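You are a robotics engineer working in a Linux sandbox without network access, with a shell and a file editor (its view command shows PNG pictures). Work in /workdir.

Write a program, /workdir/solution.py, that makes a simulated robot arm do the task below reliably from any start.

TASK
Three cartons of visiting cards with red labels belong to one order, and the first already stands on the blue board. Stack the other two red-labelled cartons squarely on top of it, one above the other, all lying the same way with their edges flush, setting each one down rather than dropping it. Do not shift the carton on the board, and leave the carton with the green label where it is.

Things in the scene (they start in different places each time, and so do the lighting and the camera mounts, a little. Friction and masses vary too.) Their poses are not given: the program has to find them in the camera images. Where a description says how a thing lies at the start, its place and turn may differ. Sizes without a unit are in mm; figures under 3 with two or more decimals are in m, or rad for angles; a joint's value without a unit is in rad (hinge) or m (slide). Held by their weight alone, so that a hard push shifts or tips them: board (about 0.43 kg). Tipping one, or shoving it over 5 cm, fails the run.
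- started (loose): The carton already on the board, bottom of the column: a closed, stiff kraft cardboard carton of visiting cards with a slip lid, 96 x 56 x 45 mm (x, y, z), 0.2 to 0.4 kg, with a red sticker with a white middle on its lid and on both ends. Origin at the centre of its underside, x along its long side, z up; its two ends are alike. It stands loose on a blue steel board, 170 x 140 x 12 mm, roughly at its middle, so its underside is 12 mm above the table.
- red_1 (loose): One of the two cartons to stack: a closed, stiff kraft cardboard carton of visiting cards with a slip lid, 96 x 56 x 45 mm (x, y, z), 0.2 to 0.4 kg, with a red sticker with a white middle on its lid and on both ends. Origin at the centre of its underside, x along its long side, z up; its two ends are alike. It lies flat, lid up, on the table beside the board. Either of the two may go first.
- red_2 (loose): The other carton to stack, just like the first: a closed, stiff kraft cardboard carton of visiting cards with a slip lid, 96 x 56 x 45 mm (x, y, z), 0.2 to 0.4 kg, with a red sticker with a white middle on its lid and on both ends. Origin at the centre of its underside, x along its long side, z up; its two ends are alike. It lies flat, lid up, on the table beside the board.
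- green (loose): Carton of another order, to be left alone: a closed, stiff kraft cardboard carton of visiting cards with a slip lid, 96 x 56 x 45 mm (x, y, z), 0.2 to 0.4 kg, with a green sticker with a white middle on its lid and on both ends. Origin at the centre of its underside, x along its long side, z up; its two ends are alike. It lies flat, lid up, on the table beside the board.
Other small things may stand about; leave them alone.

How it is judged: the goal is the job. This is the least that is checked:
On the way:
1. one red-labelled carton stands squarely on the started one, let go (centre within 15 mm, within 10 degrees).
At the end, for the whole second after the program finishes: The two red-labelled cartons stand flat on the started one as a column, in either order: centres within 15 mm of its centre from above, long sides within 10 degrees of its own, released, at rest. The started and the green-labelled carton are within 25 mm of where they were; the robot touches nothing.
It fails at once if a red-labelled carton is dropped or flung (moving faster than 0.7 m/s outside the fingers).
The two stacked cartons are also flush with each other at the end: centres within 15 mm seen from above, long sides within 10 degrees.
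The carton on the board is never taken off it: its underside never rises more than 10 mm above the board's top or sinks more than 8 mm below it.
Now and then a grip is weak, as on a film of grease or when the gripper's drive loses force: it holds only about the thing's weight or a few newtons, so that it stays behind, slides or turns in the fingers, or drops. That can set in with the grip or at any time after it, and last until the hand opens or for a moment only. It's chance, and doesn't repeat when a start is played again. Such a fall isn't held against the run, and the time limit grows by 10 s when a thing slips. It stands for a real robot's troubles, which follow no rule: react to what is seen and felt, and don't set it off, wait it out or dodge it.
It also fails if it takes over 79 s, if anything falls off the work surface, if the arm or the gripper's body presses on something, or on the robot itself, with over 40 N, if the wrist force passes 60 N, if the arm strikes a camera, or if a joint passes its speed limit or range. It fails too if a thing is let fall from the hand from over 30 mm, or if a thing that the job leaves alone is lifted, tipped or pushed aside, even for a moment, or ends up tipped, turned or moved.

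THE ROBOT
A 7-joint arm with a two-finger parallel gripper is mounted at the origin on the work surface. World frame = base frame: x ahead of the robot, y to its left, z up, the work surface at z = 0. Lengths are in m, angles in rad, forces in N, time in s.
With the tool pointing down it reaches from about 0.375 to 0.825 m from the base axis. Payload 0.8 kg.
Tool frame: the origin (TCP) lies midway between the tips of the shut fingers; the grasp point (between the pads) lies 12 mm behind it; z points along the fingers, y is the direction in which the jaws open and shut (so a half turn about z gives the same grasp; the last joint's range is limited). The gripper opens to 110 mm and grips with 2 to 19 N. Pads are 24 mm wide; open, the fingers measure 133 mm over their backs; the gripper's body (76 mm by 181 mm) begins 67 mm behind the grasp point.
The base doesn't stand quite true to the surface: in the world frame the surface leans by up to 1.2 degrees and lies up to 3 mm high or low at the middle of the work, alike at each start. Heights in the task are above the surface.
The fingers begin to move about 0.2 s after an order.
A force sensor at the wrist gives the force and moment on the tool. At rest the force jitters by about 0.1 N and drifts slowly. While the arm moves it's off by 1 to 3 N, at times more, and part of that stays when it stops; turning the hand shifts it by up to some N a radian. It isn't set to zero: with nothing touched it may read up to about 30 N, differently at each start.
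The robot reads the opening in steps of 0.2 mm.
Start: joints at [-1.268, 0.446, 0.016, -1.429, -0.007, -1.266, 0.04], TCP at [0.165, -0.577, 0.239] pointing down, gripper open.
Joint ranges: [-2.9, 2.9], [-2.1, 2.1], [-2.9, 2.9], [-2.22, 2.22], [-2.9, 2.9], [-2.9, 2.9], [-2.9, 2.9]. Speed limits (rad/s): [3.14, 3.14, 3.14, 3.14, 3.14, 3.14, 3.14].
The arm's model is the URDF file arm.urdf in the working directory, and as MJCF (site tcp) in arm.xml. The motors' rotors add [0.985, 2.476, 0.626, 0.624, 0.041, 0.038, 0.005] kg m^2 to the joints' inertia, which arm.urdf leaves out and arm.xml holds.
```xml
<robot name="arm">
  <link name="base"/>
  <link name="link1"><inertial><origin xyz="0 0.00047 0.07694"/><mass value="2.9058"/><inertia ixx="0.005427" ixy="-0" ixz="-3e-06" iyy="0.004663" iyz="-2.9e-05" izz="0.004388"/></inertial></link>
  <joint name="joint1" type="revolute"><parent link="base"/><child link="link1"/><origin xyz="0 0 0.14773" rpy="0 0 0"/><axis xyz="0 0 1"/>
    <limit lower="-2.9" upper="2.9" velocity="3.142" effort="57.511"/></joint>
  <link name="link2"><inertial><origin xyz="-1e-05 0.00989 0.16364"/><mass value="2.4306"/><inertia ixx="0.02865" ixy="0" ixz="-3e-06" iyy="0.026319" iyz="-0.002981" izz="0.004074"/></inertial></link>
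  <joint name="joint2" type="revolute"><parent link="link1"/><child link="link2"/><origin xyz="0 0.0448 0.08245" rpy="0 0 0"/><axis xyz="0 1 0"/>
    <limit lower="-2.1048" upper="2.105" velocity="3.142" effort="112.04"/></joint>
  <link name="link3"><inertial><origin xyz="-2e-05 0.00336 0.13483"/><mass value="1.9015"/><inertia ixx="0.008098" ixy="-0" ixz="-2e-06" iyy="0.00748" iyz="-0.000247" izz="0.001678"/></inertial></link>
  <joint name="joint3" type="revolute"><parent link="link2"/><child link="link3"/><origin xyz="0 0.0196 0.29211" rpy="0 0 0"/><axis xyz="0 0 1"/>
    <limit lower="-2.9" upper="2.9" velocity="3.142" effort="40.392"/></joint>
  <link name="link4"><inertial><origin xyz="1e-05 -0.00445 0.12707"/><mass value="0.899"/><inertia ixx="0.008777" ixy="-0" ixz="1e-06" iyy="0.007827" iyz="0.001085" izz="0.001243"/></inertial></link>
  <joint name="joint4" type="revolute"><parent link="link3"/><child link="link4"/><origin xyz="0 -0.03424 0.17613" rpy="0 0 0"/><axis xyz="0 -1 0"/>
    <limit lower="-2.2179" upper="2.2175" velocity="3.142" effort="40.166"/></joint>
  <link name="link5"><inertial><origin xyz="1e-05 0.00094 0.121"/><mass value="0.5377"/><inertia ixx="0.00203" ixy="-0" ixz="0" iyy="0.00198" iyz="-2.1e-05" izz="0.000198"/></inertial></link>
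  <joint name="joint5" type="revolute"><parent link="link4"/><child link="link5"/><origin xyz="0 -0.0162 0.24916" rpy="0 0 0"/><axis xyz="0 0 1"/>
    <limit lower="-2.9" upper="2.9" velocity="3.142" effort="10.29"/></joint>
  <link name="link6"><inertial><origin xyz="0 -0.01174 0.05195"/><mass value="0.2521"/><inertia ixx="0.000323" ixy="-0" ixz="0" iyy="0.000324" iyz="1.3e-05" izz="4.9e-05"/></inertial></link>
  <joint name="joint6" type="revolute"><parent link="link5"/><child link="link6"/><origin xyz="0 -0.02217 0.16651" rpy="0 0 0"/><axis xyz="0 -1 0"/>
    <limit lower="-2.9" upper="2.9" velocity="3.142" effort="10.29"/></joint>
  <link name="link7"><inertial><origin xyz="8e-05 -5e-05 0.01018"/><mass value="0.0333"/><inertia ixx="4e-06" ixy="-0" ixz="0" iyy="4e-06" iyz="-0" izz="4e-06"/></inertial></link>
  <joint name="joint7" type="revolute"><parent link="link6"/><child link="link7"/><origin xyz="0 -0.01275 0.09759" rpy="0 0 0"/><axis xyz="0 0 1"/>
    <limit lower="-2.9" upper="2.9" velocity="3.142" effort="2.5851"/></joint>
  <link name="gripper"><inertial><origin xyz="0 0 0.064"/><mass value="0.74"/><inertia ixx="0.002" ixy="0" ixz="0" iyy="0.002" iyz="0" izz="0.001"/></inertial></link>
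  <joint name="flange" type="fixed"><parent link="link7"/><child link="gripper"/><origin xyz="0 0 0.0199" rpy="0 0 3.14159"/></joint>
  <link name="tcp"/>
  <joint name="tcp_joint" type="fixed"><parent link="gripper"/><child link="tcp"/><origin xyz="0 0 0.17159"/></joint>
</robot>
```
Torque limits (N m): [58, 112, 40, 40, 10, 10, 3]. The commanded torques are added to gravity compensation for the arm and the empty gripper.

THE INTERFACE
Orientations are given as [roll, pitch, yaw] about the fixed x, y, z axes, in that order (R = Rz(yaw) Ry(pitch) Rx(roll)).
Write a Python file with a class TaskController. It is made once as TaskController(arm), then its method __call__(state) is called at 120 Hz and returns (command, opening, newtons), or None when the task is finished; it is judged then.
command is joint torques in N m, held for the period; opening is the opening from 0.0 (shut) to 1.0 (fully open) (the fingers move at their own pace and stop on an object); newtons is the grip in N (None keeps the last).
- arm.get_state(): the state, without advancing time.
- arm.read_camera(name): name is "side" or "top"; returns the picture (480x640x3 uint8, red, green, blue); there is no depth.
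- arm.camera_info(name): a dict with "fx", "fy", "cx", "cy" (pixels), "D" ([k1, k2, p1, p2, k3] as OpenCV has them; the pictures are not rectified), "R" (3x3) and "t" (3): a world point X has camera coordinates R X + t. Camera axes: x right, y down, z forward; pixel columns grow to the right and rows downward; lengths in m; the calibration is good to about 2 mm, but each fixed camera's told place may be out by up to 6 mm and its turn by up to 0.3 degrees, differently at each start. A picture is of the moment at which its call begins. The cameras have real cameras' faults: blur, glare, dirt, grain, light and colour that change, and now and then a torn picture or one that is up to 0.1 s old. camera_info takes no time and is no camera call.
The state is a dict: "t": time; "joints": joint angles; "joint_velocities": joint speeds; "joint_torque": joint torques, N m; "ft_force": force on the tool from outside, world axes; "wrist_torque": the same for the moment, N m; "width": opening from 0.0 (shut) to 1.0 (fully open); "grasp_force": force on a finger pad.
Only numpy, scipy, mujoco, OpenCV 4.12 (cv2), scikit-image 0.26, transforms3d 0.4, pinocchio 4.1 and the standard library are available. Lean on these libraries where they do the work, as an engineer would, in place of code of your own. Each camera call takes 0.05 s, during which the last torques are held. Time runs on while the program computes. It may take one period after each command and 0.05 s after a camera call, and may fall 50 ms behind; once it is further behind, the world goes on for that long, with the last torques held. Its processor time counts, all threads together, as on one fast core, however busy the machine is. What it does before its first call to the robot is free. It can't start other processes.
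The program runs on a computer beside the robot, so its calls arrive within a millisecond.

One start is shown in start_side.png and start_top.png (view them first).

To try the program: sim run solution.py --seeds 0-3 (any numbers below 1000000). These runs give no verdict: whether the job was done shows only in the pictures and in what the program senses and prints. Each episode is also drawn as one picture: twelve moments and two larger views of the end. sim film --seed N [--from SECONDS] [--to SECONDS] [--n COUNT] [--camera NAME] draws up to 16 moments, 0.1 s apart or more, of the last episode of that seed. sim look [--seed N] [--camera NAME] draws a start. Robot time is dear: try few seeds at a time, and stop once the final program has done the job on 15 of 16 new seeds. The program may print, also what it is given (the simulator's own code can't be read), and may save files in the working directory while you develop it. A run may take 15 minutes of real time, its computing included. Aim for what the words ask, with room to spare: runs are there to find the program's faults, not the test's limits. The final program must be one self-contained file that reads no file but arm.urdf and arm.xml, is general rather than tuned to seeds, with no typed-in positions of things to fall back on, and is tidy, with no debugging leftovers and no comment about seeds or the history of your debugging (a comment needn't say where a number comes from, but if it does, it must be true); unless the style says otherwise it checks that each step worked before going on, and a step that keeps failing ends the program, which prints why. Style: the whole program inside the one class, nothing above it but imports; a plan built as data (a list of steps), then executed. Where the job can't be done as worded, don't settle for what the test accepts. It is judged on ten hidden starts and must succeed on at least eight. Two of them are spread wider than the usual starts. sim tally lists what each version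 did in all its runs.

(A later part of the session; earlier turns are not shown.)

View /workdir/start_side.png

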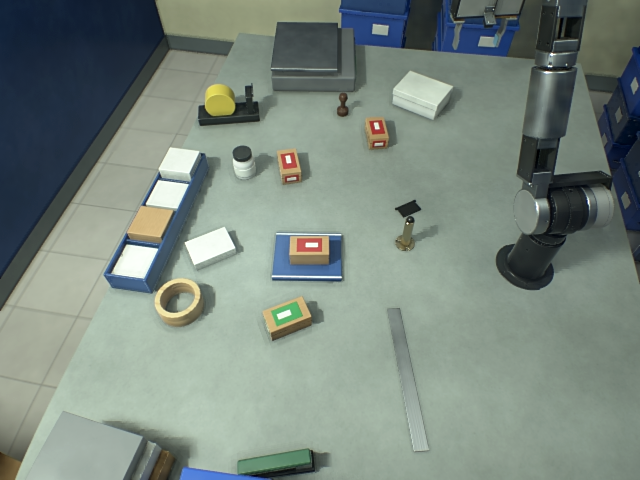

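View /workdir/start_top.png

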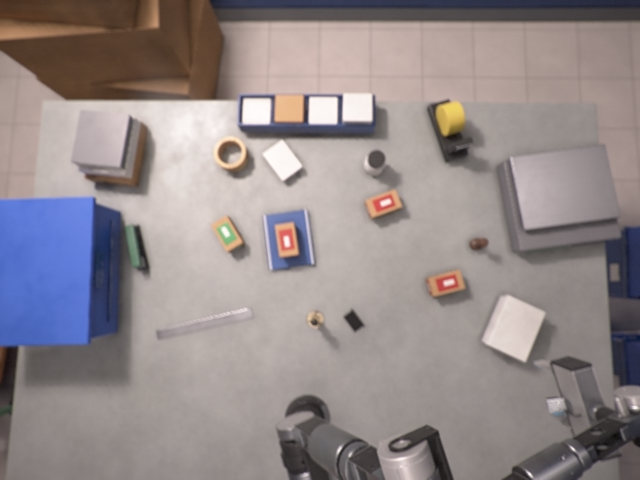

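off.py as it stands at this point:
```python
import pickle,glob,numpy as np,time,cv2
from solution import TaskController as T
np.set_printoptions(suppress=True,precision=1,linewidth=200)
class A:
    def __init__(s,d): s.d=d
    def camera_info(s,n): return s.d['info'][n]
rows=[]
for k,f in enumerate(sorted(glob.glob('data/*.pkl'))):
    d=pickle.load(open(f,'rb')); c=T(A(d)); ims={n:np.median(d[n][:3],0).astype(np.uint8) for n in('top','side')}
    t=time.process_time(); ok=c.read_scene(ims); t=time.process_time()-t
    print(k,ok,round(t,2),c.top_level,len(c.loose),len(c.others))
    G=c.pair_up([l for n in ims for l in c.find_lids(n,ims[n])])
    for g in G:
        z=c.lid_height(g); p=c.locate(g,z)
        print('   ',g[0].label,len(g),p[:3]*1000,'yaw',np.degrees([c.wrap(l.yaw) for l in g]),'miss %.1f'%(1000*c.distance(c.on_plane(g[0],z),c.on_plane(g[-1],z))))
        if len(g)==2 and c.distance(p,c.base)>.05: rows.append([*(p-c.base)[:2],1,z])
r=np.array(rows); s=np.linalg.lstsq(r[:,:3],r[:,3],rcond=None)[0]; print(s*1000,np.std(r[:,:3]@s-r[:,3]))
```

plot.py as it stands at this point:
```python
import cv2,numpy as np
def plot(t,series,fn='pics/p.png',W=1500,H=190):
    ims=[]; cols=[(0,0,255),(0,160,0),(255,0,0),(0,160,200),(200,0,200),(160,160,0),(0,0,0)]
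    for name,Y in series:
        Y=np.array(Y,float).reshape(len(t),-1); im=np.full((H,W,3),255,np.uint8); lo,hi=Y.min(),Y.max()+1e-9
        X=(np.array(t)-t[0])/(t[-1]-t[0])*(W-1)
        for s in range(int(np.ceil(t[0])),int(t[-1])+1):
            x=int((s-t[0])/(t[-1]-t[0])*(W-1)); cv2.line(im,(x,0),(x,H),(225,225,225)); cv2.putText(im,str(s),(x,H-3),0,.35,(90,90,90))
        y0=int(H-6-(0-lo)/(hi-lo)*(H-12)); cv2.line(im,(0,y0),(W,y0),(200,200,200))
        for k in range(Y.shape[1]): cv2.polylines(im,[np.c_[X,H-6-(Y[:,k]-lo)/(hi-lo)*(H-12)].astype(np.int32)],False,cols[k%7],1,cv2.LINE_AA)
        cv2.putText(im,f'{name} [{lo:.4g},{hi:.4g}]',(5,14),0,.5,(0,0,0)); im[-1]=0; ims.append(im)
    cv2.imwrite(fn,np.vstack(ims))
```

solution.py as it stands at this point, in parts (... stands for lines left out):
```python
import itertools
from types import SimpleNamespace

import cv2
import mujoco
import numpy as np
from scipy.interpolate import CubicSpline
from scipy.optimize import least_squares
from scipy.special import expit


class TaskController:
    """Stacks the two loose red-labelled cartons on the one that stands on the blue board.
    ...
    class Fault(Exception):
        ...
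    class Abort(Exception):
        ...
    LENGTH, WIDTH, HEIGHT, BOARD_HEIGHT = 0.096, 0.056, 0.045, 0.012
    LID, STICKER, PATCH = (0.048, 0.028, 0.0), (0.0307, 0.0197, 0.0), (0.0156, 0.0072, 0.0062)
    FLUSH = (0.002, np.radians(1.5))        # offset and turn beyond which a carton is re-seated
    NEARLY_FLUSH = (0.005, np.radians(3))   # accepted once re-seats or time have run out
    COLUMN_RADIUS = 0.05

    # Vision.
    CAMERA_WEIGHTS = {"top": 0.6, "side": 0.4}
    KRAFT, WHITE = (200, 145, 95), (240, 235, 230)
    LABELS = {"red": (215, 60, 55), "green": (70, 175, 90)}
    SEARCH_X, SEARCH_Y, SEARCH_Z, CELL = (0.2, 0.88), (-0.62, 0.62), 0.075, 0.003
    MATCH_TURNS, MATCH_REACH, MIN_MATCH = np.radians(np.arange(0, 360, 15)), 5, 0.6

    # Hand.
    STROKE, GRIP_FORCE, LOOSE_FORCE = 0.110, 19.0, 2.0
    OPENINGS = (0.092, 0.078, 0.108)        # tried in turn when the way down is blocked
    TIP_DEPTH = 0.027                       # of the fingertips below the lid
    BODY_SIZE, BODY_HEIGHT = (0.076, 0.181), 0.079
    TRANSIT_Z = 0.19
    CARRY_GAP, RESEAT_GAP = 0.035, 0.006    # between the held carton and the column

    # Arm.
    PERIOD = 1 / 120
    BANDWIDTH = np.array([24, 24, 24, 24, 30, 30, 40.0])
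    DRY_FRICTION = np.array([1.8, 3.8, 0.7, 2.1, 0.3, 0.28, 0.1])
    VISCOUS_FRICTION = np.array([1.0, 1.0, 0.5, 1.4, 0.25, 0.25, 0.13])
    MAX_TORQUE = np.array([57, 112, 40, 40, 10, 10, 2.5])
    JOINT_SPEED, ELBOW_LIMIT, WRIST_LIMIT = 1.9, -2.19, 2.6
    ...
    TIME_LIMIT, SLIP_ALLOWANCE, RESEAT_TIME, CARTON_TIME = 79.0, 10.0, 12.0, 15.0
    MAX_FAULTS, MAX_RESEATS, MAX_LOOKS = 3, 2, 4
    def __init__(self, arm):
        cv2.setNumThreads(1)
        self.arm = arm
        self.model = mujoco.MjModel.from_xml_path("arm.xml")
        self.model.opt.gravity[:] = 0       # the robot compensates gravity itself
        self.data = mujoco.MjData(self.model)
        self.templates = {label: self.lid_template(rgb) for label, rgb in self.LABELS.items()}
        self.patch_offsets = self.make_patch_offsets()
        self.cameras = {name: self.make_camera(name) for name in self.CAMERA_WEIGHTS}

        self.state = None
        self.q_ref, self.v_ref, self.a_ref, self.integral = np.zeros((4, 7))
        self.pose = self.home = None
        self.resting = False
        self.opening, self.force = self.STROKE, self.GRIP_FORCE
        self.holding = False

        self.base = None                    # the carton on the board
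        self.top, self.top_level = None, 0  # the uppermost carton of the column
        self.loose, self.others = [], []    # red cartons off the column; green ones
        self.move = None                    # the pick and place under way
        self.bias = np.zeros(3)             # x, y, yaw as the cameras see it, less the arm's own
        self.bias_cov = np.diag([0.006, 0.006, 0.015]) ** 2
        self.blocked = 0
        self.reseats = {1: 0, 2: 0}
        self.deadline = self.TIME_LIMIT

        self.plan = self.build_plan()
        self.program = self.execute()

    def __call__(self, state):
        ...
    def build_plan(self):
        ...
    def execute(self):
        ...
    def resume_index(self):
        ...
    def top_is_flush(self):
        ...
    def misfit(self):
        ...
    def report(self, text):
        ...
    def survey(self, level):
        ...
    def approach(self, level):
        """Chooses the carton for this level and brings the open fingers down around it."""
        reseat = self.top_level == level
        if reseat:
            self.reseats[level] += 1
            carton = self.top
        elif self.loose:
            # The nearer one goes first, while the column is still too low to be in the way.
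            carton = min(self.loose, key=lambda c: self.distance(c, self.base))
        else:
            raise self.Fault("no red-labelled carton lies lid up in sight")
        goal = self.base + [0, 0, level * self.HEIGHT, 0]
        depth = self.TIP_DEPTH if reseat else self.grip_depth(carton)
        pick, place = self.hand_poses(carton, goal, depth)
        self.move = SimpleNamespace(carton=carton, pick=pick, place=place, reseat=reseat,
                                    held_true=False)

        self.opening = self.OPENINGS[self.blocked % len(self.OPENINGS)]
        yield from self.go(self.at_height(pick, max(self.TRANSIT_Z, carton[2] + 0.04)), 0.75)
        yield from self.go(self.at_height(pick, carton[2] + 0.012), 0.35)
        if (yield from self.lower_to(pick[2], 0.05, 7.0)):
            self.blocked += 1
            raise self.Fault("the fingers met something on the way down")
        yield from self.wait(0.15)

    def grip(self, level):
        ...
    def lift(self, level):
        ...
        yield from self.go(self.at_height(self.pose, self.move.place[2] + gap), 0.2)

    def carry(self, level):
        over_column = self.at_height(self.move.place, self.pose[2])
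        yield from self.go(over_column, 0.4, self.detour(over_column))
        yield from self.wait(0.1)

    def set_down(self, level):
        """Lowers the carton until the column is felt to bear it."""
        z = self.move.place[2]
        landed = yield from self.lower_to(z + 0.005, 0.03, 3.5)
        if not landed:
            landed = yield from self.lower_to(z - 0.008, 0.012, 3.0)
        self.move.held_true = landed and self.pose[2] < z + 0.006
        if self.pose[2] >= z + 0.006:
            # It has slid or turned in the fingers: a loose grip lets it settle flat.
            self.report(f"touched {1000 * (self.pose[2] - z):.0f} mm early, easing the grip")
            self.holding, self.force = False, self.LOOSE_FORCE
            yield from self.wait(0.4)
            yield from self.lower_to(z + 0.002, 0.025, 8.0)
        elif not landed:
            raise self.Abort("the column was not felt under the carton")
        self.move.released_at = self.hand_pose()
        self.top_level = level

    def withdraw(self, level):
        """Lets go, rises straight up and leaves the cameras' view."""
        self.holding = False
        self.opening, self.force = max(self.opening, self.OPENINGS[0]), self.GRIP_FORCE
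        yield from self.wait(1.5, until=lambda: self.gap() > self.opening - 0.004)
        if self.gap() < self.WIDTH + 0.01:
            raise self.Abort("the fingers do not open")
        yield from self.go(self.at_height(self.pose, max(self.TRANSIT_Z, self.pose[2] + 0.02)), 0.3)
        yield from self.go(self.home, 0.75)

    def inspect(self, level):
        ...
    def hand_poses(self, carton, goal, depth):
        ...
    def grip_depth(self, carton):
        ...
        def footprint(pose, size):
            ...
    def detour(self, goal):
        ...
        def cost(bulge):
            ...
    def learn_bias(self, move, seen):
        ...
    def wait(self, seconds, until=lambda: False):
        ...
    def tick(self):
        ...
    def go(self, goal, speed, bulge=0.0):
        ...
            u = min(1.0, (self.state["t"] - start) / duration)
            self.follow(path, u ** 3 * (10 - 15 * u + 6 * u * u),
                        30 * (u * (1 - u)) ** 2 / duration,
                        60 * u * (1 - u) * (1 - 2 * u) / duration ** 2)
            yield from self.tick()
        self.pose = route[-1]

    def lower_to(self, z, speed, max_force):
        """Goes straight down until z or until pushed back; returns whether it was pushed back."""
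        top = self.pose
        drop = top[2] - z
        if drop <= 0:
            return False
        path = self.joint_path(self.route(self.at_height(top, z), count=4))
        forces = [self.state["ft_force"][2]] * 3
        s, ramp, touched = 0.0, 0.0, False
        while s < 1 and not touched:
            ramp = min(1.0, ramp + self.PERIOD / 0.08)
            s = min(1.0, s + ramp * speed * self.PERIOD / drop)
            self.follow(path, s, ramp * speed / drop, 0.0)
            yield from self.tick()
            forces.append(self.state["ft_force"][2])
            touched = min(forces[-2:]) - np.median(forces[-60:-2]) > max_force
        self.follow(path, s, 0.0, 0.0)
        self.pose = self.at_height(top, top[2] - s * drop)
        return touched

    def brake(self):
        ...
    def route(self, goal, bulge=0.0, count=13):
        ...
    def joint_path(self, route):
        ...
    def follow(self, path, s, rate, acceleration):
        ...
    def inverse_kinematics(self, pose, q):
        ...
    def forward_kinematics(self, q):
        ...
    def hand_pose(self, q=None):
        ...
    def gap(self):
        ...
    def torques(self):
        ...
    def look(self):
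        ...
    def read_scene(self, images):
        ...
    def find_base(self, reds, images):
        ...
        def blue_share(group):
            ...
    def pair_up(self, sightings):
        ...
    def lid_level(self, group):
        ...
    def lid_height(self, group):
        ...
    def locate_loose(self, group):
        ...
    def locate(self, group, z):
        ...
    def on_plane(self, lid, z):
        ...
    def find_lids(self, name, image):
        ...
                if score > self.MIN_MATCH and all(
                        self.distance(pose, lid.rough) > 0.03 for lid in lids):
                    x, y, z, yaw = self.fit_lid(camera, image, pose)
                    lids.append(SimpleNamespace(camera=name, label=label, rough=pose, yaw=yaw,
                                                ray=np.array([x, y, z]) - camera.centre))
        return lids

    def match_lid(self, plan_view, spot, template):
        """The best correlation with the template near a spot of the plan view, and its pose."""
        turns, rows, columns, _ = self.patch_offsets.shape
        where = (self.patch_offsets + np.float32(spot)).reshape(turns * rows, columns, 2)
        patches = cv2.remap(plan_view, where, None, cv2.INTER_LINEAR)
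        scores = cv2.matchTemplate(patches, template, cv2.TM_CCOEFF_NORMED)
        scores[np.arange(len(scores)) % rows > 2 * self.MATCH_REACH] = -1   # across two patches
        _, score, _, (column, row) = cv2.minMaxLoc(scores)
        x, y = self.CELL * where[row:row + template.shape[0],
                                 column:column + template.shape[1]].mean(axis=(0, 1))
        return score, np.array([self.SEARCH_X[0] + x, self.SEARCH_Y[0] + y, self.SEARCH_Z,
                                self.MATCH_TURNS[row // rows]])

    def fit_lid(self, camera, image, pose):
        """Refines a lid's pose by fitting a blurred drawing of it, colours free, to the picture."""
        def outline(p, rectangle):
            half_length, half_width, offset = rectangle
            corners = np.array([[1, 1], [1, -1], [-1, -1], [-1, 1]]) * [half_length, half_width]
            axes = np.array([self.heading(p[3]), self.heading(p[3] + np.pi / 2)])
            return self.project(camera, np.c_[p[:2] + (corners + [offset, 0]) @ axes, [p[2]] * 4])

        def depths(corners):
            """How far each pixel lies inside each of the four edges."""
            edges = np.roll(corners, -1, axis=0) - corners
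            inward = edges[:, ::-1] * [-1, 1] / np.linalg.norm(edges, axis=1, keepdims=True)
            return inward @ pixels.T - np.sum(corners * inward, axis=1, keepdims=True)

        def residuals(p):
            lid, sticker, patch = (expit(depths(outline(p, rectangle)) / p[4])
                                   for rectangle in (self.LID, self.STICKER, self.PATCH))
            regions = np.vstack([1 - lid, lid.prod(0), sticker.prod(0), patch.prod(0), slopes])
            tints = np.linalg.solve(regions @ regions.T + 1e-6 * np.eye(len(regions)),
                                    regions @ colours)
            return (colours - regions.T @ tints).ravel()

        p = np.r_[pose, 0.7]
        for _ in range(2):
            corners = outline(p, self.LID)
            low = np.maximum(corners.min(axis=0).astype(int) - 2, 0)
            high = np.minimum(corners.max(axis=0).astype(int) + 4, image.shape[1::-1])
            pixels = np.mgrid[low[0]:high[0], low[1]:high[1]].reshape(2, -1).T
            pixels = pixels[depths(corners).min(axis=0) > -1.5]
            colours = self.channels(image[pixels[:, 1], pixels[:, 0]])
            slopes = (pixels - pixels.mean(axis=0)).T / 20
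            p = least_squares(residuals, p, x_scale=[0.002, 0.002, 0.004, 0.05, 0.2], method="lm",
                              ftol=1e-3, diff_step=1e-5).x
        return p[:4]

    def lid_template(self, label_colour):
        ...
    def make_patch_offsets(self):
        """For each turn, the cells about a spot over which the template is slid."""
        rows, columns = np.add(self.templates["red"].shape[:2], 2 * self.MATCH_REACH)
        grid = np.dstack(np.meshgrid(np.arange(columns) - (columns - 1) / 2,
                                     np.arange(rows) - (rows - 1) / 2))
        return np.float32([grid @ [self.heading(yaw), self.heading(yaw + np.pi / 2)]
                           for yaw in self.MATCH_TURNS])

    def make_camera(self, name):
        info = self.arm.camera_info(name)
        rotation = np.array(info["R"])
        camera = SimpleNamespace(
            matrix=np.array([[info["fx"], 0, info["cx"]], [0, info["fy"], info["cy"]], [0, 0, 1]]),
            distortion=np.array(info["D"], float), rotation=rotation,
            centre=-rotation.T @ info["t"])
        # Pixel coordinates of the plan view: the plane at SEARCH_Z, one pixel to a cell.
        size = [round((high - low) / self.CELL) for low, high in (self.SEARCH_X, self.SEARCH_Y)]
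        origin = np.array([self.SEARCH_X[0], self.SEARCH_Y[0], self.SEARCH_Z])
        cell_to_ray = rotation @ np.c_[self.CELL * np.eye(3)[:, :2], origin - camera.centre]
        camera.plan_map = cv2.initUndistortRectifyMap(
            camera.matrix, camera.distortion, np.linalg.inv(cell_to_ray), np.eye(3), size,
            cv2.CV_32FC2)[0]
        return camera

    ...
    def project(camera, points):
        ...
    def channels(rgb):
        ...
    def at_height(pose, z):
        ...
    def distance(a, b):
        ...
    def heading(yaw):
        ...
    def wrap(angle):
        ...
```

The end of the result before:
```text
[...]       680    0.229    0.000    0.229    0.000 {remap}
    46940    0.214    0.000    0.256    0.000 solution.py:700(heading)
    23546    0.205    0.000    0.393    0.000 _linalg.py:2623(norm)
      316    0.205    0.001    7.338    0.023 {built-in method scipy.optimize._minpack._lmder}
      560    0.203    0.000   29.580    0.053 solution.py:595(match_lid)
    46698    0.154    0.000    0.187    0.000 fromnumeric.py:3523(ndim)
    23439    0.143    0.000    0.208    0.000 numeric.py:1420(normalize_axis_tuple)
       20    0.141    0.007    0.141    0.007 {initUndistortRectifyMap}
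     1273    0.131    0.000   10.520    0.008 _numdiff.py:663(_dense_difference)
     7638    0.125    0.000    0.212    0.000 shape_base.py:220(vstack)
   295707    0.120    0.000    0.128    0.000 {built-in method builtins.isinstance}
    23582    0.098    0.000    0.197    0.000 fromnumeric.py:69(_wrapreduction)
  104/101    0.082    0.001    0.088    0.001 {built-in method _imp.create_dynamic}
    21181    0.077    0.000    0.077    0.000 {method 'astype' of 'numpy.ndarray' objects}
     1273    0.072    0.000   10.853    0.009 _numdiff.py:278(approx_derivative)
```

```bash
cd /workdir; python - <<'E'
s=open('solution.py').read()
a=s.index('    def match_lid'); b=s.index('    def make_camera')
s=s[:a]+'''    def match_lid(self, plan_view, spot, templates):
        """The best normalised correlation with a lid near a spot of the plan view, and its pose."""
        patterns, masks = templates
        span, shifts = self.MATCH_SPAN, 2 * self.MATCH_REACH + 1
        region = plan_view[np.ix_(*(np.clip(at + np.arange(span + shifts - 1) - span // 2
                                            - self.MATCH_REACH, 0, size - 1)
                                    for at, size in zip(spot[::-1], plan_view.shape)))]
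        windows = sliding_window_view(region, (span, span), (0, 1)).reshape(-1, span * span)
        means = (windows @ masks.T).reshape(shifts ** 2, 3, -1) / masks.sum(axis=1)
        squares = (windows ** 2 @ masks.T).reshape(means.shape)
        spread = (squares - means ** 2 * masks.sum(axis=1)).sum(axis=1)
        scores = windows.reshape(shifts ** 2, -1) @ patterns.T / np.sqrt(np.maximum(spread, 1))
        row, column, turn = np.unravel_index(scores.argmax(), (shifts, shifts, len(patterns)))
        x, y = self.CELL * (np.add(spot, [column, row]) - self.MATCH_REACH)
        return scores.max(), np.array([self.SEARCH_X[0] + x, self.SEARCH_Y[0] + y, self.SEARCH_Z,
                                       self.MATCH_TURNS[turn]])

    def fit_lid(self, camera, image, pose):
        """Refines a lid's pose by fitting a blurred drawing of it, colours free, to the picture."""
        signs = np.array([[1, 1], [1, -1], [-1, -1], [-1, 1]])
        drawing = np.vstack([signs * [a, b] + [offset, 0]
                             for a, b, offset in (self.LID, self.STICKER, self.PATCH)])

        def corners(p):
            axes = np.array([self.heading(p[3]), self.heading(p[3] + np.pi / 2)])
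            points = np.c_[p[:2] + drawing @ axes, np.full(len(drawing), p[2])]
            return self.project(camera, points).reshape(3, 4, 2)

        def depths(p):
            """How far each pixel lies inside each edge of the lid, the sticker and the patch."""
            starts = corners(p)
            edges = starts[:, [1, 2, 3, 0]] - starts
            inward = edges[..., ::-1] * [-1, 1] / np.linalg.norm(edges, axis=2, keepdims=True)
            return inward @ pixels.T - np.sum(starts * inward, axis=2, keepdims=True)

        def residuals(p):
            inside = expit(depths(p) / p[4])
            regions = np.vstack([inside.prod(axis=1), 1 - inside[0], slopes])
            tints = np.linalg.solve(regions @ regions.T + 1e-6 * np.eye(len(regions)),
                                    regions @ colours)
            return (colours - regions.T @ tints).ravel()

        p = np.r_[pose, 0.7]                # the last parameter is the blur, in pixels
        for _ in range(2):
            low = np.maximum(corners(p)[0].min(axis=0).astype(int) - 2, 0)
            high = np.minimum(corners(p)[0].max(axis=0).astype(int) + 4, image.shape[1::-1])
            pixels = np.mgrid[low[0]:high[0], low[1]:high[1]].reshape(2, -1).T
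            pixels = pixels[depths(p)[0].min(axis=0) > -1.5]
            colours = self.channels(image[pixels[:, 1], pixels[:, 0]])
            slopes = (pixels - pixels.mean(axis=0)).T / 20
            p = least_squares(residuals, p, x_scale=[0.002, 0.002, 0.004, 0.05, 0.2], ftol=3e-3,
                              max_nfev=8, bounds=(p - self.FIT_RANGE, p + self.FIT_RANGE)).x
        return p[:4]

    def make_templates(self, label_colour):
        """The lid at each turn and at the plan view's scale: unit patterns and their masks."""
        cells = self.CELL * (np.arange(self.MATCH_SPAN) - self.MATCH_SPAN // 2)
        grid = np.dstack(np.meshgrid(cells, cells))
        patterns, masks = [], []
        for yaw in self.MATCH_TURNS:
            x, y = grid @ self.heading(yaw), grid @ self.heading(yaw + np.pi / 2)
            rgb = np.full(x.shape + (3,), self.KRAFT, float)
            for (a, b, offset), colour in ((self.STICKER, label_colour), (self.PATCH, self.WHITE)):
                inside = expit((a - abs(x - offset)) / 0.0017) * expit((b - abs(y)) / 0.0017)
                rgb += inside[..., None] * (colour - rgb)
            mask = (abs(x) < self.LID[0] - 0.003) & (abs(y) < self.LID[1] - 0.001)
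            pattern = self.channels(rgb)
            pattern = (pattern - pattern[mask].mean(axis=0)) * mask[..., None]
            patterns.append(pattern.transpose(2, 0, 1).ravel() / np.linalg.norm(pattern))
            masks.append(mask.ravel())
        return np.float32(patterns), np.float32(masks)

'''+s[b:]
s=s.replace("        self.patch_offsets = self.make_patch_offsets()\n","")
s=s.replace("self.lid_template(rgb)","self.make_templates(rgb)")
s=s.replace("    MATCH_TURNS, MATCH_REACH, MIN_MATCH = np.radians(np.arange(0, 360, 15)), 5, 0.6\n","""    MATCH_TURNS, MIN_MATCH = np.radians(np.arange(0, 360, 15)), 0.6
    MATCH_SPAN, MATCH_REACH = 35, 5         # cells: a template's side; how far it is slid
    FIT_RANGE = np.array([0.04, 0.06, 0.06, 0.3, 0.34])
""")
s=s.replace("from scipy.interp","from numpy.lib.stride_tricks import sliding_window_view\nfrom scipy.interp")
s=s.replace("""                              max_nfev=8, bounds=(p - self.FIT_RANGE, p + self.FIT_RANGE)).x""","""                              max_nfev=8, bounds=limits).x""")
s=s.replace("""in pixels
        for _ in range(2):""","""in pixels
        limits = np.r_[pose - self.FIT_RANGE, 0.25], np.r_[pose + self.FIT_RANGE, 2.5]
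        for _ in range(2):""").replace("[0.04, 0.06, 0.06, 0.3, 0.34]","[0.1, 0.1, 0.1, 0.4]")
open('solution.py','w').write(s)
E
OMP_NUM_THREADS=1 python off.py; wc -l solution.py
```

```text
0 True 0.36 0 2 1
    red 2 [605.5 -86.8  57. ] yaw [-89.9 -88.8] miss 0.0
    red 2 [ 588.  -231.4   47.2] yaw [-81.7 -81.9] miss 0.2
    red 2 [487.4 278.6  40.9] yaw [-66.4 -66.5] miss 0.3
    green 2 [ 454.2 -231.    49.3] yaw [-18.3 -18.4] miss 0.4
1 True 0.37 0 2 1
    red 2 [553.7 103.2  57. ] yaw [-54. -54.] miss 0.0
    green 2 [518.5 279.6  45.6] yaw [-6.  -5.6] miss 0.3
    red 2 [ 615.4 -134.7   43.8] yaw [49.3 50.5] miss 0.6
    red 2 [ 445.6 -154.1   46.6] yaw [-70.  -69.9] miss 1.5
2 True 0.38 0 2 1
    red 2 [628.3  30.9  57. ] yaw [-39.4 -40.3] miss 0.1
    red 2 [ 501.6 -187.4   49.1] yaw [-48.5 -48.8] miss 0.2
    red 2 [466.1 301.4  46. ] yaw [80.5 81.2] miss 0.3
    green 2 [ 402.4 -246.3   51.3] yaw [-34.1 -33.9] miss 0.7
3 True 0.34 0 2 1
    red 2 [498.8  13.9  57. ] yaw [-29.5 -26.8] miss 0.0
    green 2 [526.5 341.8  44.5] yaw [12.1 13.3] miss 0.9
    red 2 [ 548.7 -276.4   43.5] yaw [74.2 74.8] miss 1.1
    red 2 [ 401.2 -422.6   47. ] yaw [-65.6 -65.6] miss 2.6
4 True 0.39 0 2 1
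    red 2 [508.7  93.   57. ] yaw [39.3 40.2] miss 0.0
    red 2 [ 423.8 -116.    48.7] yaw [50.6 51.6] miss 0.9
    red 2 [551.5 298.8  42.7] yaw [-40.  -39.3] miss 1.3
    green 2 [ 641.5 -277.2   45.8] yaw [-23.6 -22.7] miss 2.2
5 True 0.34 0 2 1
    red 2 [599.4  76.4  57. ] yaw [12.1 13.2] miss 0.0
    red 2 [559.4 244.   45.5] yaw [-19.9 -19.1] miss 1.5
    green 2 [ 598.2 -212.7   46.4] yaw [1.8 2.7] miss 2.1
    red 2 [ 502.2 -347.3   49.4] yaw [-38.5 -38.1] miss 3.1
6 True 0.38 0 2 1
    red 2 [499.7  57.6  57. ] yaw [12.1 12.7] miss 0.0
    green 2 [543.6 229.9  42.4] yaw [-6.4 -6.2] miss 0.8
    red 2 [ 674.  -185.3   46.4] yaw [82.  82.3] miss 1.3
    red 2 [ 415.4 -342.5   49.4] yaw [77.6 78.2] miss 2.2
7 True 0.33 0 2 1
    red 2 [512.2 -43.1  57. ] yaw [-15.5 -15.8] miss 0.0
    red 2 [604.  166.   41.2] yaw [-62.8 -62.9] miss 0.1
    green 2 [ 434.4 -308.1   49.5] yaw [40.8 42.1] miss 0.2
    red 2 [ 662.1 -207.8   44.5] yaw [69.9 70.8] miss 0.2
8 True 0.39 0 2 1
    red 2 [441.6  -2.9  57. ] yaw [-10.   -9.6] miss 0.0
    green 2 [ 417.2 -310.1   49.9] yaw [-4.6 -4.4] miss 0.2
    red 2 [464.5 271.2  41.3] yaw [10.1 10.6] miss 0.3
    red 2 [ 510.3 -240.2   46.9] yaw [-21.  -20.1] miss 0.5
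9 True 0.34 0 2 1
    red 2 [653.  -22.2  57. ] yaw [17.  17.9] miss 0.1
    red 2 [ 537.1 -178.1   46.8] yaw [40.3 41.3] miss 2.0
    red 2 [ 334.3 -347.2   50.8] yaw [62.6 63.6] miss 5.2
715 solution.py
Traceback (most recent call last):
  File "/workdir/off.py", line 14, in <module>
    z=c.lid_height(g); p=c.locate(g,z)
  File "/workdir/solution.py", line 561, in lid_height
    low, high = ((self.on_plane(group[0], z) - self.on_plane(group[1], z))[:2] for z in (0, 1))
    ^^^^^^^^^
  File "/workdir/solution.py", line 561, in <genexpr>
    low, high = ((self.on_plane(group[0], z) - self.on_plane(group[1], z))[:2] for z in (0, 1))
                                                             ~~~~~^^^
IndexError: list index out of range
```

```bash
cd /workdir; cat > wrap.txt <<'E'


import pickle, time
_Base = TaskController
class TaskController(_Base):
    def __init__(s, arm):
        super().__init__(arm); s.log=[]; s.looks=[]
    def read_scene(s, images):
        ok=super().read_scene(images); s.looks.append((s.state['t'],images))
        if ok: s.report(f"look lvl {s.top_level} top {np.round(s.top*[1e3,1e3,1e3,57.3],1)} loose {[np.round(c*[1e3,1e3,1e3,57.3]).tolist() for c in s.loose]} bias {np.round(s.bias*[1e3,1e3,57.3],1)}")
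        return ok
    def set_down(s, level):
        yield from super().set_down(level)
        s.report(f"contact dz {1000*(s.pose[2]-s.move.place[2]):.1f} track {np.round((s.hand_pose()-s.pose)*[1e3,1e3,1e3,57.3],1)}")
    def __call__(s, st):
        r=super().__call__(st)
        s.log.append(dict(st,p=s.hand_pose(),pd=s.hand_pose(s.q_ref),qd=s.q_ref.copy(),hold=s.holding))
        if r is None:
            fn=f'/workdir/logs/{time.time():.2f}.pkl'; print(fn)
            pickle.dump((s.log,s.looks,{c:s.arm.camera_info(c) for c in('side','top')}),open(fn,'wb'))
        return r
E
cat solution.py wrap.txt > dev.py; sim run dev.py --seeds 0-3
```

```text
seed 0: ran (35.15 s, 1.02 s of it while the program computed)
  peaks (forces smoothed over 0.04 s; joint_speed as a share of its limit): {'wrist_N': 4.69, 'joint_speed': 0.6}
  printed:
    [  0.4 s] look lvl 0 top [498.8  13.8  57.  331.6] loose [[401.0, -423.0, 47.0, 294.0], [549.0, -276.0, 44.0, 74.0]] bias [0. 0. 0.]
    [  8.7 s] contact dz -3.0 track [ 0.1  0.1  0.1 -0. ]
    [ 12.2 s] look lvl 1 top [502.7  15.8 102.  150.9] loose [[401.0, -423.0, 47.0, 294.0]] bias [0. 0. 0.]
    [ 12.6 s] level 1 stands 4.3 mm and 0.6 deg from flush
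    [ 18.1 s] contact dz -0.2 track [ 0.  -0.3  0.1  0.1]
    [ 21.5 s] look lvl 1 top [498.6  13.5 102.  151.5] loose [[401.0, -423.0, 47.0, 294.0]] bias [ 0.9  3.3 -0.5]
    [ 21.7 s] level 1 stands 0.4 mm and 0.0 deg from flush
    [ 30.3 s] contact dz -3.6 track [ 0.2  0.2  0.2 -0.1]
    [ 33.7 s] look lvl 2 top [498.6  14.6 147.  331.1] loose [] bias [ 0.9  3.2 -0.5]
    [ 33.8 s] level 2 stands 0.8 mm and 0.4 deg from flush
    [ 33.8 s] done: the column stands flush
    /workdir/logs/1799215942.69.pkl
seed 1: ran (19.85 s, 0.67 s of it while the program computed)
  peaks (forces smoothed over 0.04 s; joint_speed as a share of its limit): {'wrist_N': 3.56, 'joint_speed': 0.42}
  printed:
    [  0.4 s] look lvl 0 top [628.2  30.9  57.  140.2] loose [[502.0, -187.0, 49.0, 131.0], [466.0, 301.0, 46.0, 261.0]] bias [0. 0. 0.]
    [  8.2 s] contact dz 0.0 track [0.  0.4 0.1 0. ]
    [ 11.9 s] look lvl 1 top [630.2  32.6 102.  139.9] loose [[466.0, 301.0, 46.0, 261.0]] bias [0. 0. 0.]
    [ 12.2 s] level 1 stands 2.7 mm and 0.3 deg from flush
    [ 18.6 s] giving up: the column was not felt under the carton
    /workdir/logs/1799215925.77.pkl
seed 2: ran (35.63 s, 0.87 s of it while the program computed)
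  peaks (forces smoothed over 0.04 s; joint_speed as a share of its limit): {'wrist_N': 4.51, 'joint_speed': 0.56}
  printed:
    [  0.4 s] look lvl 0 top [553.7 103.2  57.  126. ] loose [[615.0, -135.0, 44.0, 50.0], [446.0, -154.0, 47.0, 110.0]] bias [0. 0. 0.]
    [  8.7 s] contact dz -1.9 track [-0.   0.1  0.1 -0.1]
    [ 12.4 s] look lvl 1 top [566.8 100.8 102.  125.6] loose [[446.0, -154.0, 47.0, 110.0]] bias [0. 0. 0.]
    [ 12.7 s] level 1 stands 13.3 mm and 0.4 deg from flush
    [ 18.5 s] contact dz 0.5 track [ 0.   0.   0.1 -0.2]
    [ 22.3 s] look lvl 1 top [553.7 103.2 102.  125.6] loose [[446.0, -154.0, 47.0, 110.0]] bias [ 7.9  4.4 -0.3]
    [ 22.4 s] level 1 stands 0.1 mm and 0.4 deg from flush
    [ 30.5 s] contact dz -2.4 track [-0.   0.4  0.1 -0. ]
    [ 34.1 s] look lvl 2 top [552.6 104.3 147.  125.9] loose [] bias [ 8.   4.5 -0.4]
    [ 34.3 s] level 2 stands 1.6 mm and 0.1 deg from flush
    [ 34.3 s] done: the column stands flush
    /workdir/logs/1799215942.48.pkl
seed 3: ran (35.07 s, 0.79 s of it while the program computed)
  peaks (forces smoothed over 0.04 s; joint_speed as a share of its limit): {'wrist_N': 4.29, 'joint_speed': 0.49}
  printed:
    [  0.6 s] look lvl 0 top [605.5 -86.8  57.  270.5] loose [[487.0, 279.0, 41.0, 294.0], [588.0, -231.0, 47.0, 278.0]] bias [0. 0. 0.]
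    [  7.8 s] contact dz 0.3 track [0.1 0.1 0.2 0.1]
    [ 11.2 s] look lvl 1 top [607.3 -85.8 102.  271.2] loose [[487.0, 279.0, 41.0, 294.0]] bias [0. 0. 0.]
    [ 11.4 s] level 1 stands 2.0 mm and 0.7 deg from flush
    [ 16.8 s] contact dz -0.4 track [-0.1 -0.2  0.1 -0.2]
    [ 20.1 s] look lvl 1 top [605.5 -87.  102.  270.3] loose [[487.0, 279.0, 41.0, 294.0]] bias [1.7 0.  0.5]
    [ 20.3 s] level 1 stands 0.3 mm and 0.2 deg from flush
    [ 30.3 s] contact dz -3.1 track [ 0.1  0.5  0.3 -0.1]
    [ 33.5 s] look lvl 2 top [605.7 -87.5 147.  270.9] loose [] bias [ 1.8 -0.   0.5]
    [ 33.7 s] level 2 stands 0.8 mm and 0.4 deg from flush
    [ 33.7 s] done: the column stands flush
    /workdir/logs/1799215940.52.pkl
seed 0 drawn, picture: /workdir/pics/film_17_0.png
seed 1 drawn, picture: /workdir/pics/film_17_1.png
seed 2 drawn, picture: /workdir/pics/film_17_2.png
seed 3 drawn, picture: /workdir/pics/film_17_3.png
4 run
```

```bash
cd /workdir; cat > pl.py <<'E'
import pickle,numpy as np,sys
from plot import plot
L,P,I=pickle.load(open(sys.argv[1],'rb')); a,b=map(float,sys.argv[2:4]); F0=L[0]['ft_force']; L=[l for l in L if a<=l['t']<=b]; g=lambda k:np.array([l[k] for l in L])
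plot(g('t'),[('z',np.c_[g('p')[:,2],g('pd')[:,2]]*1000),('err mm',1000*(g('p')-g('pd'))[:,:3]),('F',g('ft_force')-F0),('M',g('wrist_torque')-g('wrist_torque')[0]),('w',g('width')*110),('grasp',g('grasp_force'))])
E
python pl.py logs/1799215925.77.pkl 13.5 19
```

View /workdir/pics/p.png

View /workdir/pics/film_17_2.png

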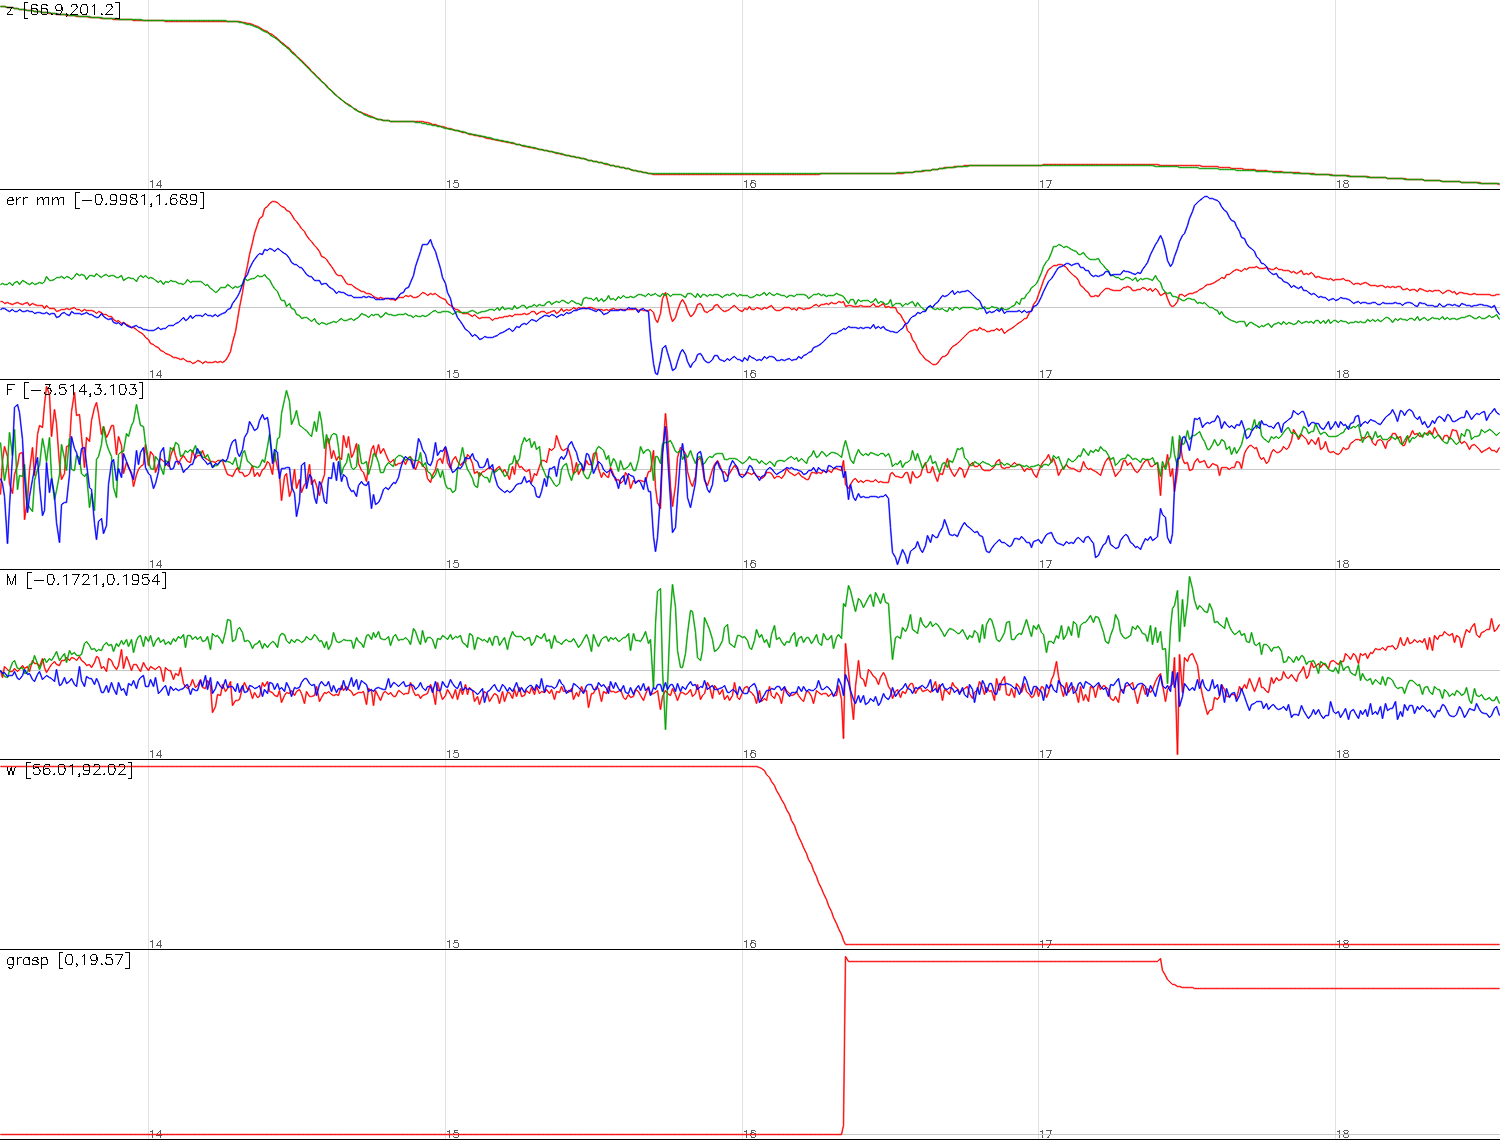

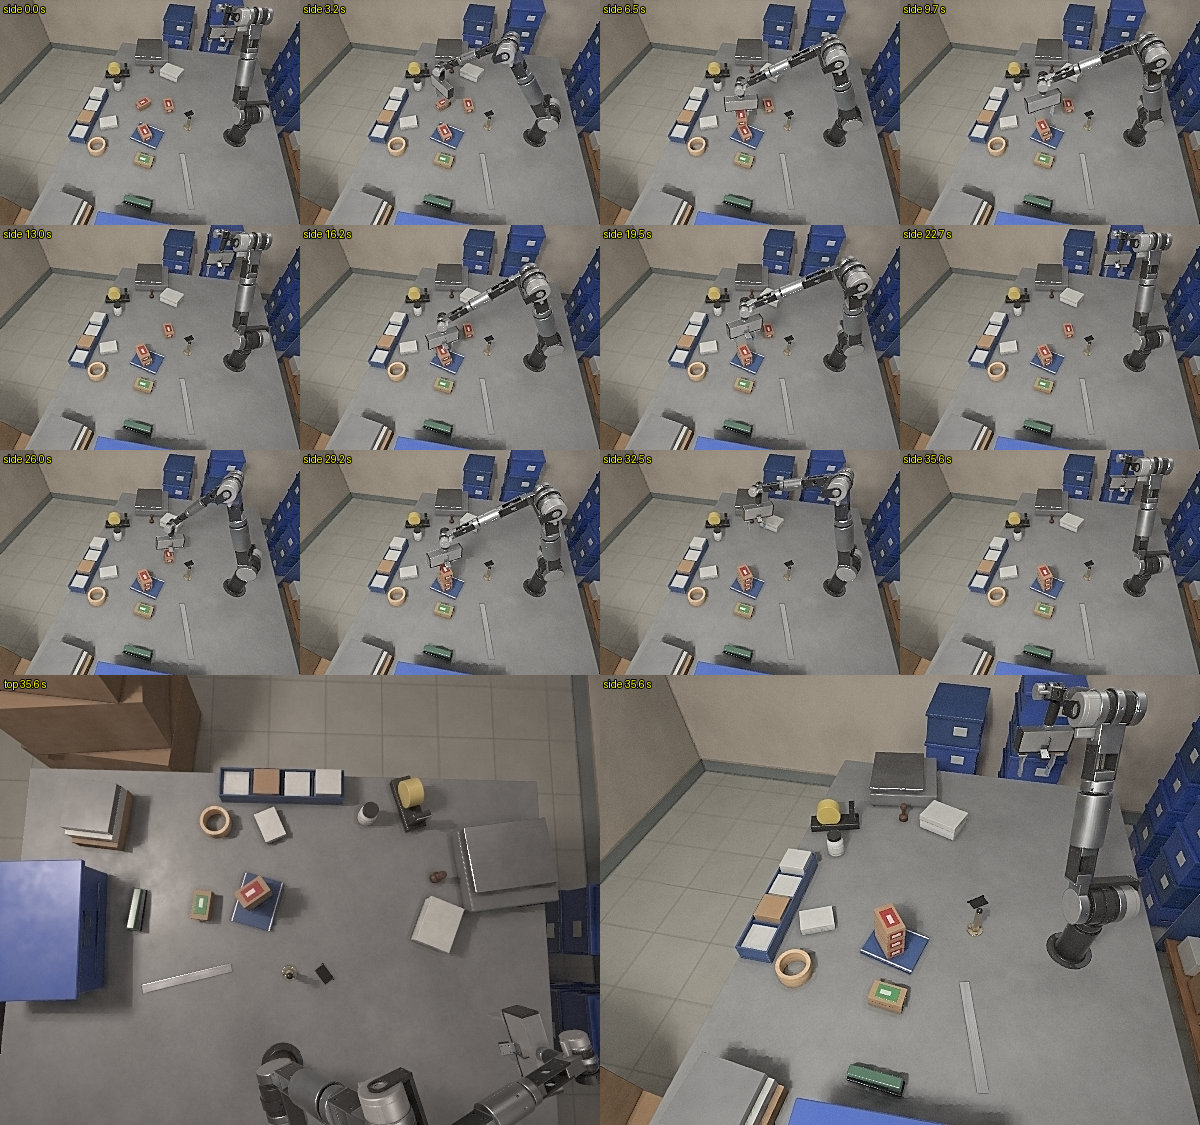

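```bash
cd /workdir; python - <<'E'
s=open('solution.py').read()
a=s.index('    def lower_to'); b=s.index('    def brake')
s=s[:a]+'''    def lower_to(self, z, speed, max_force, creep=0.0):
        """Goes straight down until z or until pushed back; returns whether it was pushed back.

        It slows to a creep for the last stretch. A push counts only if it lasts with the arm
        at rest, as the force sensor errs while the arm moves.
        """
        top = self.pose
        drop = top[2] - z
        if drop <= 0:
            return False
        path = self.joint_path(self.route(self.at_height(top, z), count=4))
        free = yield from self.resting_force()
        s, velocity, pushes, touched = 0.0, 0.0, 0, False
        while s < 1 and not touched:
            wanted = np.interp((1 - s) * drop - creep, [0, 0.005], [self.CREEP_SPEED, speed])
            velocity = min(wanted, velocity + 0.5 * self.PERIOD)
            s = min(1.0, s + velocity * self.PERIOD / drop)
            self.follow(path, s, velocity / drop, 0.0)
            yield from self.tick()
            pushes = pushes + 1 if self.state["ft_force"][2] - free > max_force else 0
            if pushes >= 2:
                self.follow(path, s, 0.0, 0.0)
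                touched = (yield from self.resting_force()) - free > 0.5 * max_force
                velocity, pushes = 0.0, 0
        self.follow(path, s, 0.0, 0.0)
        self.pose = self.at_height(top, top[2] - s * drop)
        return touched

    def resting_force(self):
        """The upward force on the hand, once the arm has settled."""
        forces = []
        for _ in range(18):
            yield from self.tick()
            forces.append(self.state["ft_force"][2])
        return np.mean(forces[-10:])

'''+s[b:]
a=s.index('    def set_down'); b=s.index('    def withdraw')
s=s[:a]+'''    def set_down(self, level):
        """Lowers the carton until the column is felt to bear it."""
        z = self.move.place[2]
        landed = yield from self.lower_to(z - 0.008, 0.03, 3.5, creep=0.011)
        early = self.pose[2] > z + 0.005
        if early:
            # It has slid or turned in the fingers: a loose grip lets it settle flat.
            self.report(f"touched {1000 * (self.pose[2] - z):.0f} mm early, easing the grip")
            self.holding, self.force = False, self.LOOSE_FORCE
            yield from self.wait(0.3)
            yield from self.lower_to(z + 0.002, 0.025, 8.0)
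        elif not landed:
            # The hand is below where the carton must meet the column, so it has given way.
            self.report("the carton slid up in the fingers on the column")
        self.move.held_true = landed and not early
        self.move.released_at = self.hand_pose()
        self.top_level = level

'''+s[b:]
s=s.replace("""self.detour(over_column))
        yield from self.wait(0.1)
""","""self.detour(over_column))
""")
s=s.replace("""way down")
        yield from self.wait(0.15)
""","""way down")
""")
s=s.replace("    TRANSIT_Z = 0.19\n","    TRANSIT_Z, CREEP_SPEED = 0.19, 0.012\n")
open('solution.py','w').write(s)
E
cat solution.py wrap.txt > dev.py; sim run dev.py --seeds 4-11 | grep -v "look lvl"
```

```text
seed 4: ran (27.05 s, 0.62 s of it while the program computed)
  peaks (forces smoothed over 0.04 s; joint_speed as a share of its limit): {'wrist_N': 3.8, 'joint_speed': 0.61}
  printed:
    [  9.0 s] contact dz 0.8 track [ 0.3  0.4  0.4 -0.1]
    [ 12.9 s] level 1 stands 1.9 mm and 0.9 deg from flush
    [ 21.6 s] contact dz -1.2 track [ 0.2  0.2  0.4 -0. ]
    [ 25.6 s] level 2 stands 1.3 mm and 0.6 deg from flush
    [ 25.6 s] done: the column stands flush
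    /workdir/logs/1799216042.92.pkl
seed 5: ran (36.78 s, 0.88 s of it while the program computed)
  peaks (forces smoothed over 0.04 s; joint_speed as a share of its limit): {'wrist_N': 4.38, 'joint_speed': 0.6}
  printed:
    [ 10.0 s] contact dz 0.4 track [ 0.3  0.5  0.4 -0.1]
    [ 13.8 s] level 1 stands 2.4 mm and 0.7 deg from flush
    [ 19.8 s] contact dz -0.4 track [-0.1 -0.1  0.3 -0.2]
    [ 23.7 s] level 1 stands 0.2 mm and 0.4 deg from flush
    [ 31.5 s] contact dz 0.3 track [ 0.1  0.6  0.2 -0. ]
    [ 35.3 s] level 2 stands 0.6 mm and 0.5 deg from flush
    [ 35.3 s] done: the column stands flush
    /workdir/logs/1799216063.88.pkl
seed 6: ran (26.36 s, 0.93 s of it while the program computed)
  peaks (forces smoothed over 0.04 s; joint_speed as a share of its limit): {'wrist_N': 4.34, 'joint_speed': 0.6}
  printed:
    [  8.9 s] contact dz 2.5 track [ 0.3  0.4  0.4 -0.1]
    [ 12.6 s] level 1 stands 0.3 mm and 0.1 deg from flush
    [ 21.1 s] contact dz -0.1 track [ 0.2  0.4  0.4 -0.1]
    [ 24.9 s] level 2 stands 1.8 mm and 0.0 deg from flush
    [ 24.9 s] done: the column stands flush
    /workdir/logs/1799216043.44.pkl
seed 7: ran (26.42 s, 0.89 s of it while the program computed)
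  peaks (forces smoothed over 0.04 s; joint_speed as a share of its limit): {'wrist_N': 4.3, 'joint_speed': 0.6}
  printed:
    [  9.0 s] contact dz 0.6 track [ 0.5  0.1  0.5 -0.1]
    [ 12.5 s] level 1 stands 1.8 mm and 0.7 deg from flush
    [ 21.6 s] contact dz -0.9 track [ 0.4  0.3  0.4 -0.1]
    [ 25.0 s] level 2 stands 0.5 mm and 0.3 deg from flush
    [ 25.0 s] done: the column stands flush
    /workdir/logs/1799216042.97.pkl
seed 8: ran (35.33 s, 0.91 s of it while the program computed)
  peaks (forces smoothed over 0.04 s; joint_speed as a share of its limit): {'wrist_N': 4.73, 'joint_speed': 0.45}
  printed:
    [  8.2 s] contact dz 0.5 track [0.3 0.1 0.2 0. ]
    [ 11.7 s] level 1 stands 5.2 mm and 0.2 deg from flush
    [ 17.3 s] contact dz -0.5 track [-0.  -0.   0.2 -0. ]
    [ 21.0 s] level 1 stands 0.2 mm and 0.3 deg from flush
    [ 30.5 s] contact dz -1.1 track [-0.   0.2  0.1 -0. ]
    [ 33.9 s] level 2 stands 1.1 mm and 0.2 deg from flush
    [ 33.9 s] done: the column stands flush
    /workdir/logs/1799216122.28.pkl
seed 9: ran (45.21 s, 0.93 s of it while the program computed)
  peaks (forces smoothed over 0.04 s; joint_speed as a share of its limit): {'wrist_N': 4.16, 'joint_speed': 0.6}
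  printed:
    [  8.2 s] contact dz -1.4 track [ 0.1  0.4  0.2 -0.1]
    [ 12.0 s] level 1 stands 6.7 mm and 0.4 deg from flush
    [ 17.9 s] contact dz -0.4 track [0.1 0.1 0.2 0.1]
    [ 21.7 s] level 1 stands 0.1 mm and 0.2 deg from flush
    [ 30.7 s] contact dz -1.3 track [ 0.2 -0.   0.4  0. ]
    [ 34.3 s] level 2 stands 12.7 mm and 0.4 deg from flush
    [ 40.1 s] contact dz -0.3 track [ 0.1 -0.1  0.4  0. ]
    [ 43.8 s] level 2 stands 0.1 mm and 0.3 deg from flush
    [ 43.8 s] done: the column stands flush
    /workdir/logs/1799216137.93.pkl
seed 10: ran (37.67 s, 0.88 s of it while the program computed)
  peaks (forces smoothed over 0.04 s; joint_speed as a share of its limit): {'wrist_N': 4.15, 'joint_speed': 0.41}
  printed:
    [  8.9 s] contact dz -2.1 track [ 0.2  0.2  0.2 -0. ]
    [ 12.8 s] level 1 stands 4.1 mm and 0.4 deg from flush
    [ 18.7 s] contact dz -0.3 track [-0.1 -0.1  0.2 -0.1]
    [ 22.6 s] level 1 stands 0.1 mm and 0.0 deg from flush
    [ 32.5 s] contact dz 2.5 track [ 0.1  0.5  0.4 -0. ]
    [ 36.2 s] level 2 stands 1.1 mm and 0.4 deg from flush
    [ 36.2 s] done: the column stands flush
    /workdir/logs/1799216120.09.pkl
seed 11: ran (35.41 s, 0.64 s of it while the program computed)
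  peaks (forces smoothed over 0.04 s; joint_speed as a share of its limit): {'wrist_N': 4.32, 'joint_speed': 0.6}
  printed:
    [  8.1 s] contact dz 0.9 track [ 0.2  0.5  0.3 -0.1]
    [ 11.9 s] level 1 stands 1.4 mm and 1.7 deg from flush
    [ 17.6 s] contact dz -0.7 track [0.4 0.3 0.4 0. ]
    [ 21.4 s] level 1 stands 0.5 mm and 0.2 deg from flush
    [ 30.5 s] contact dz -0.5 track [ 0.   0.1  0.2 -0.1]
    [ 34.0 s] level 2 stands 0.2 mm and 0.4 deg from flush
    [ 34.0 s] done: the column stands flush
    /workdir/logs/1799216140.39.pkl
seed 4 drawn, picture: /workdir/pics/film_25_4.png
seed 5 drawn, picture: /workdir/pics/film_25_5.png
seed 6 drawn, picture: /workdir/pics/film_25_6.png
seed 7 drawn, picture: /workdir/pics/film_25_7.png
seed 8 drawn, picture: /workdir/pics/film_25_8.png
seed 9 drawn, picture: /workdir/pics/film_25_9.png
seed 10 drawn, picture: /workdir/pics/film_25_10.png
seed 11 drawn, picture: /workdir/pics/film_25_11.png
8 run
```

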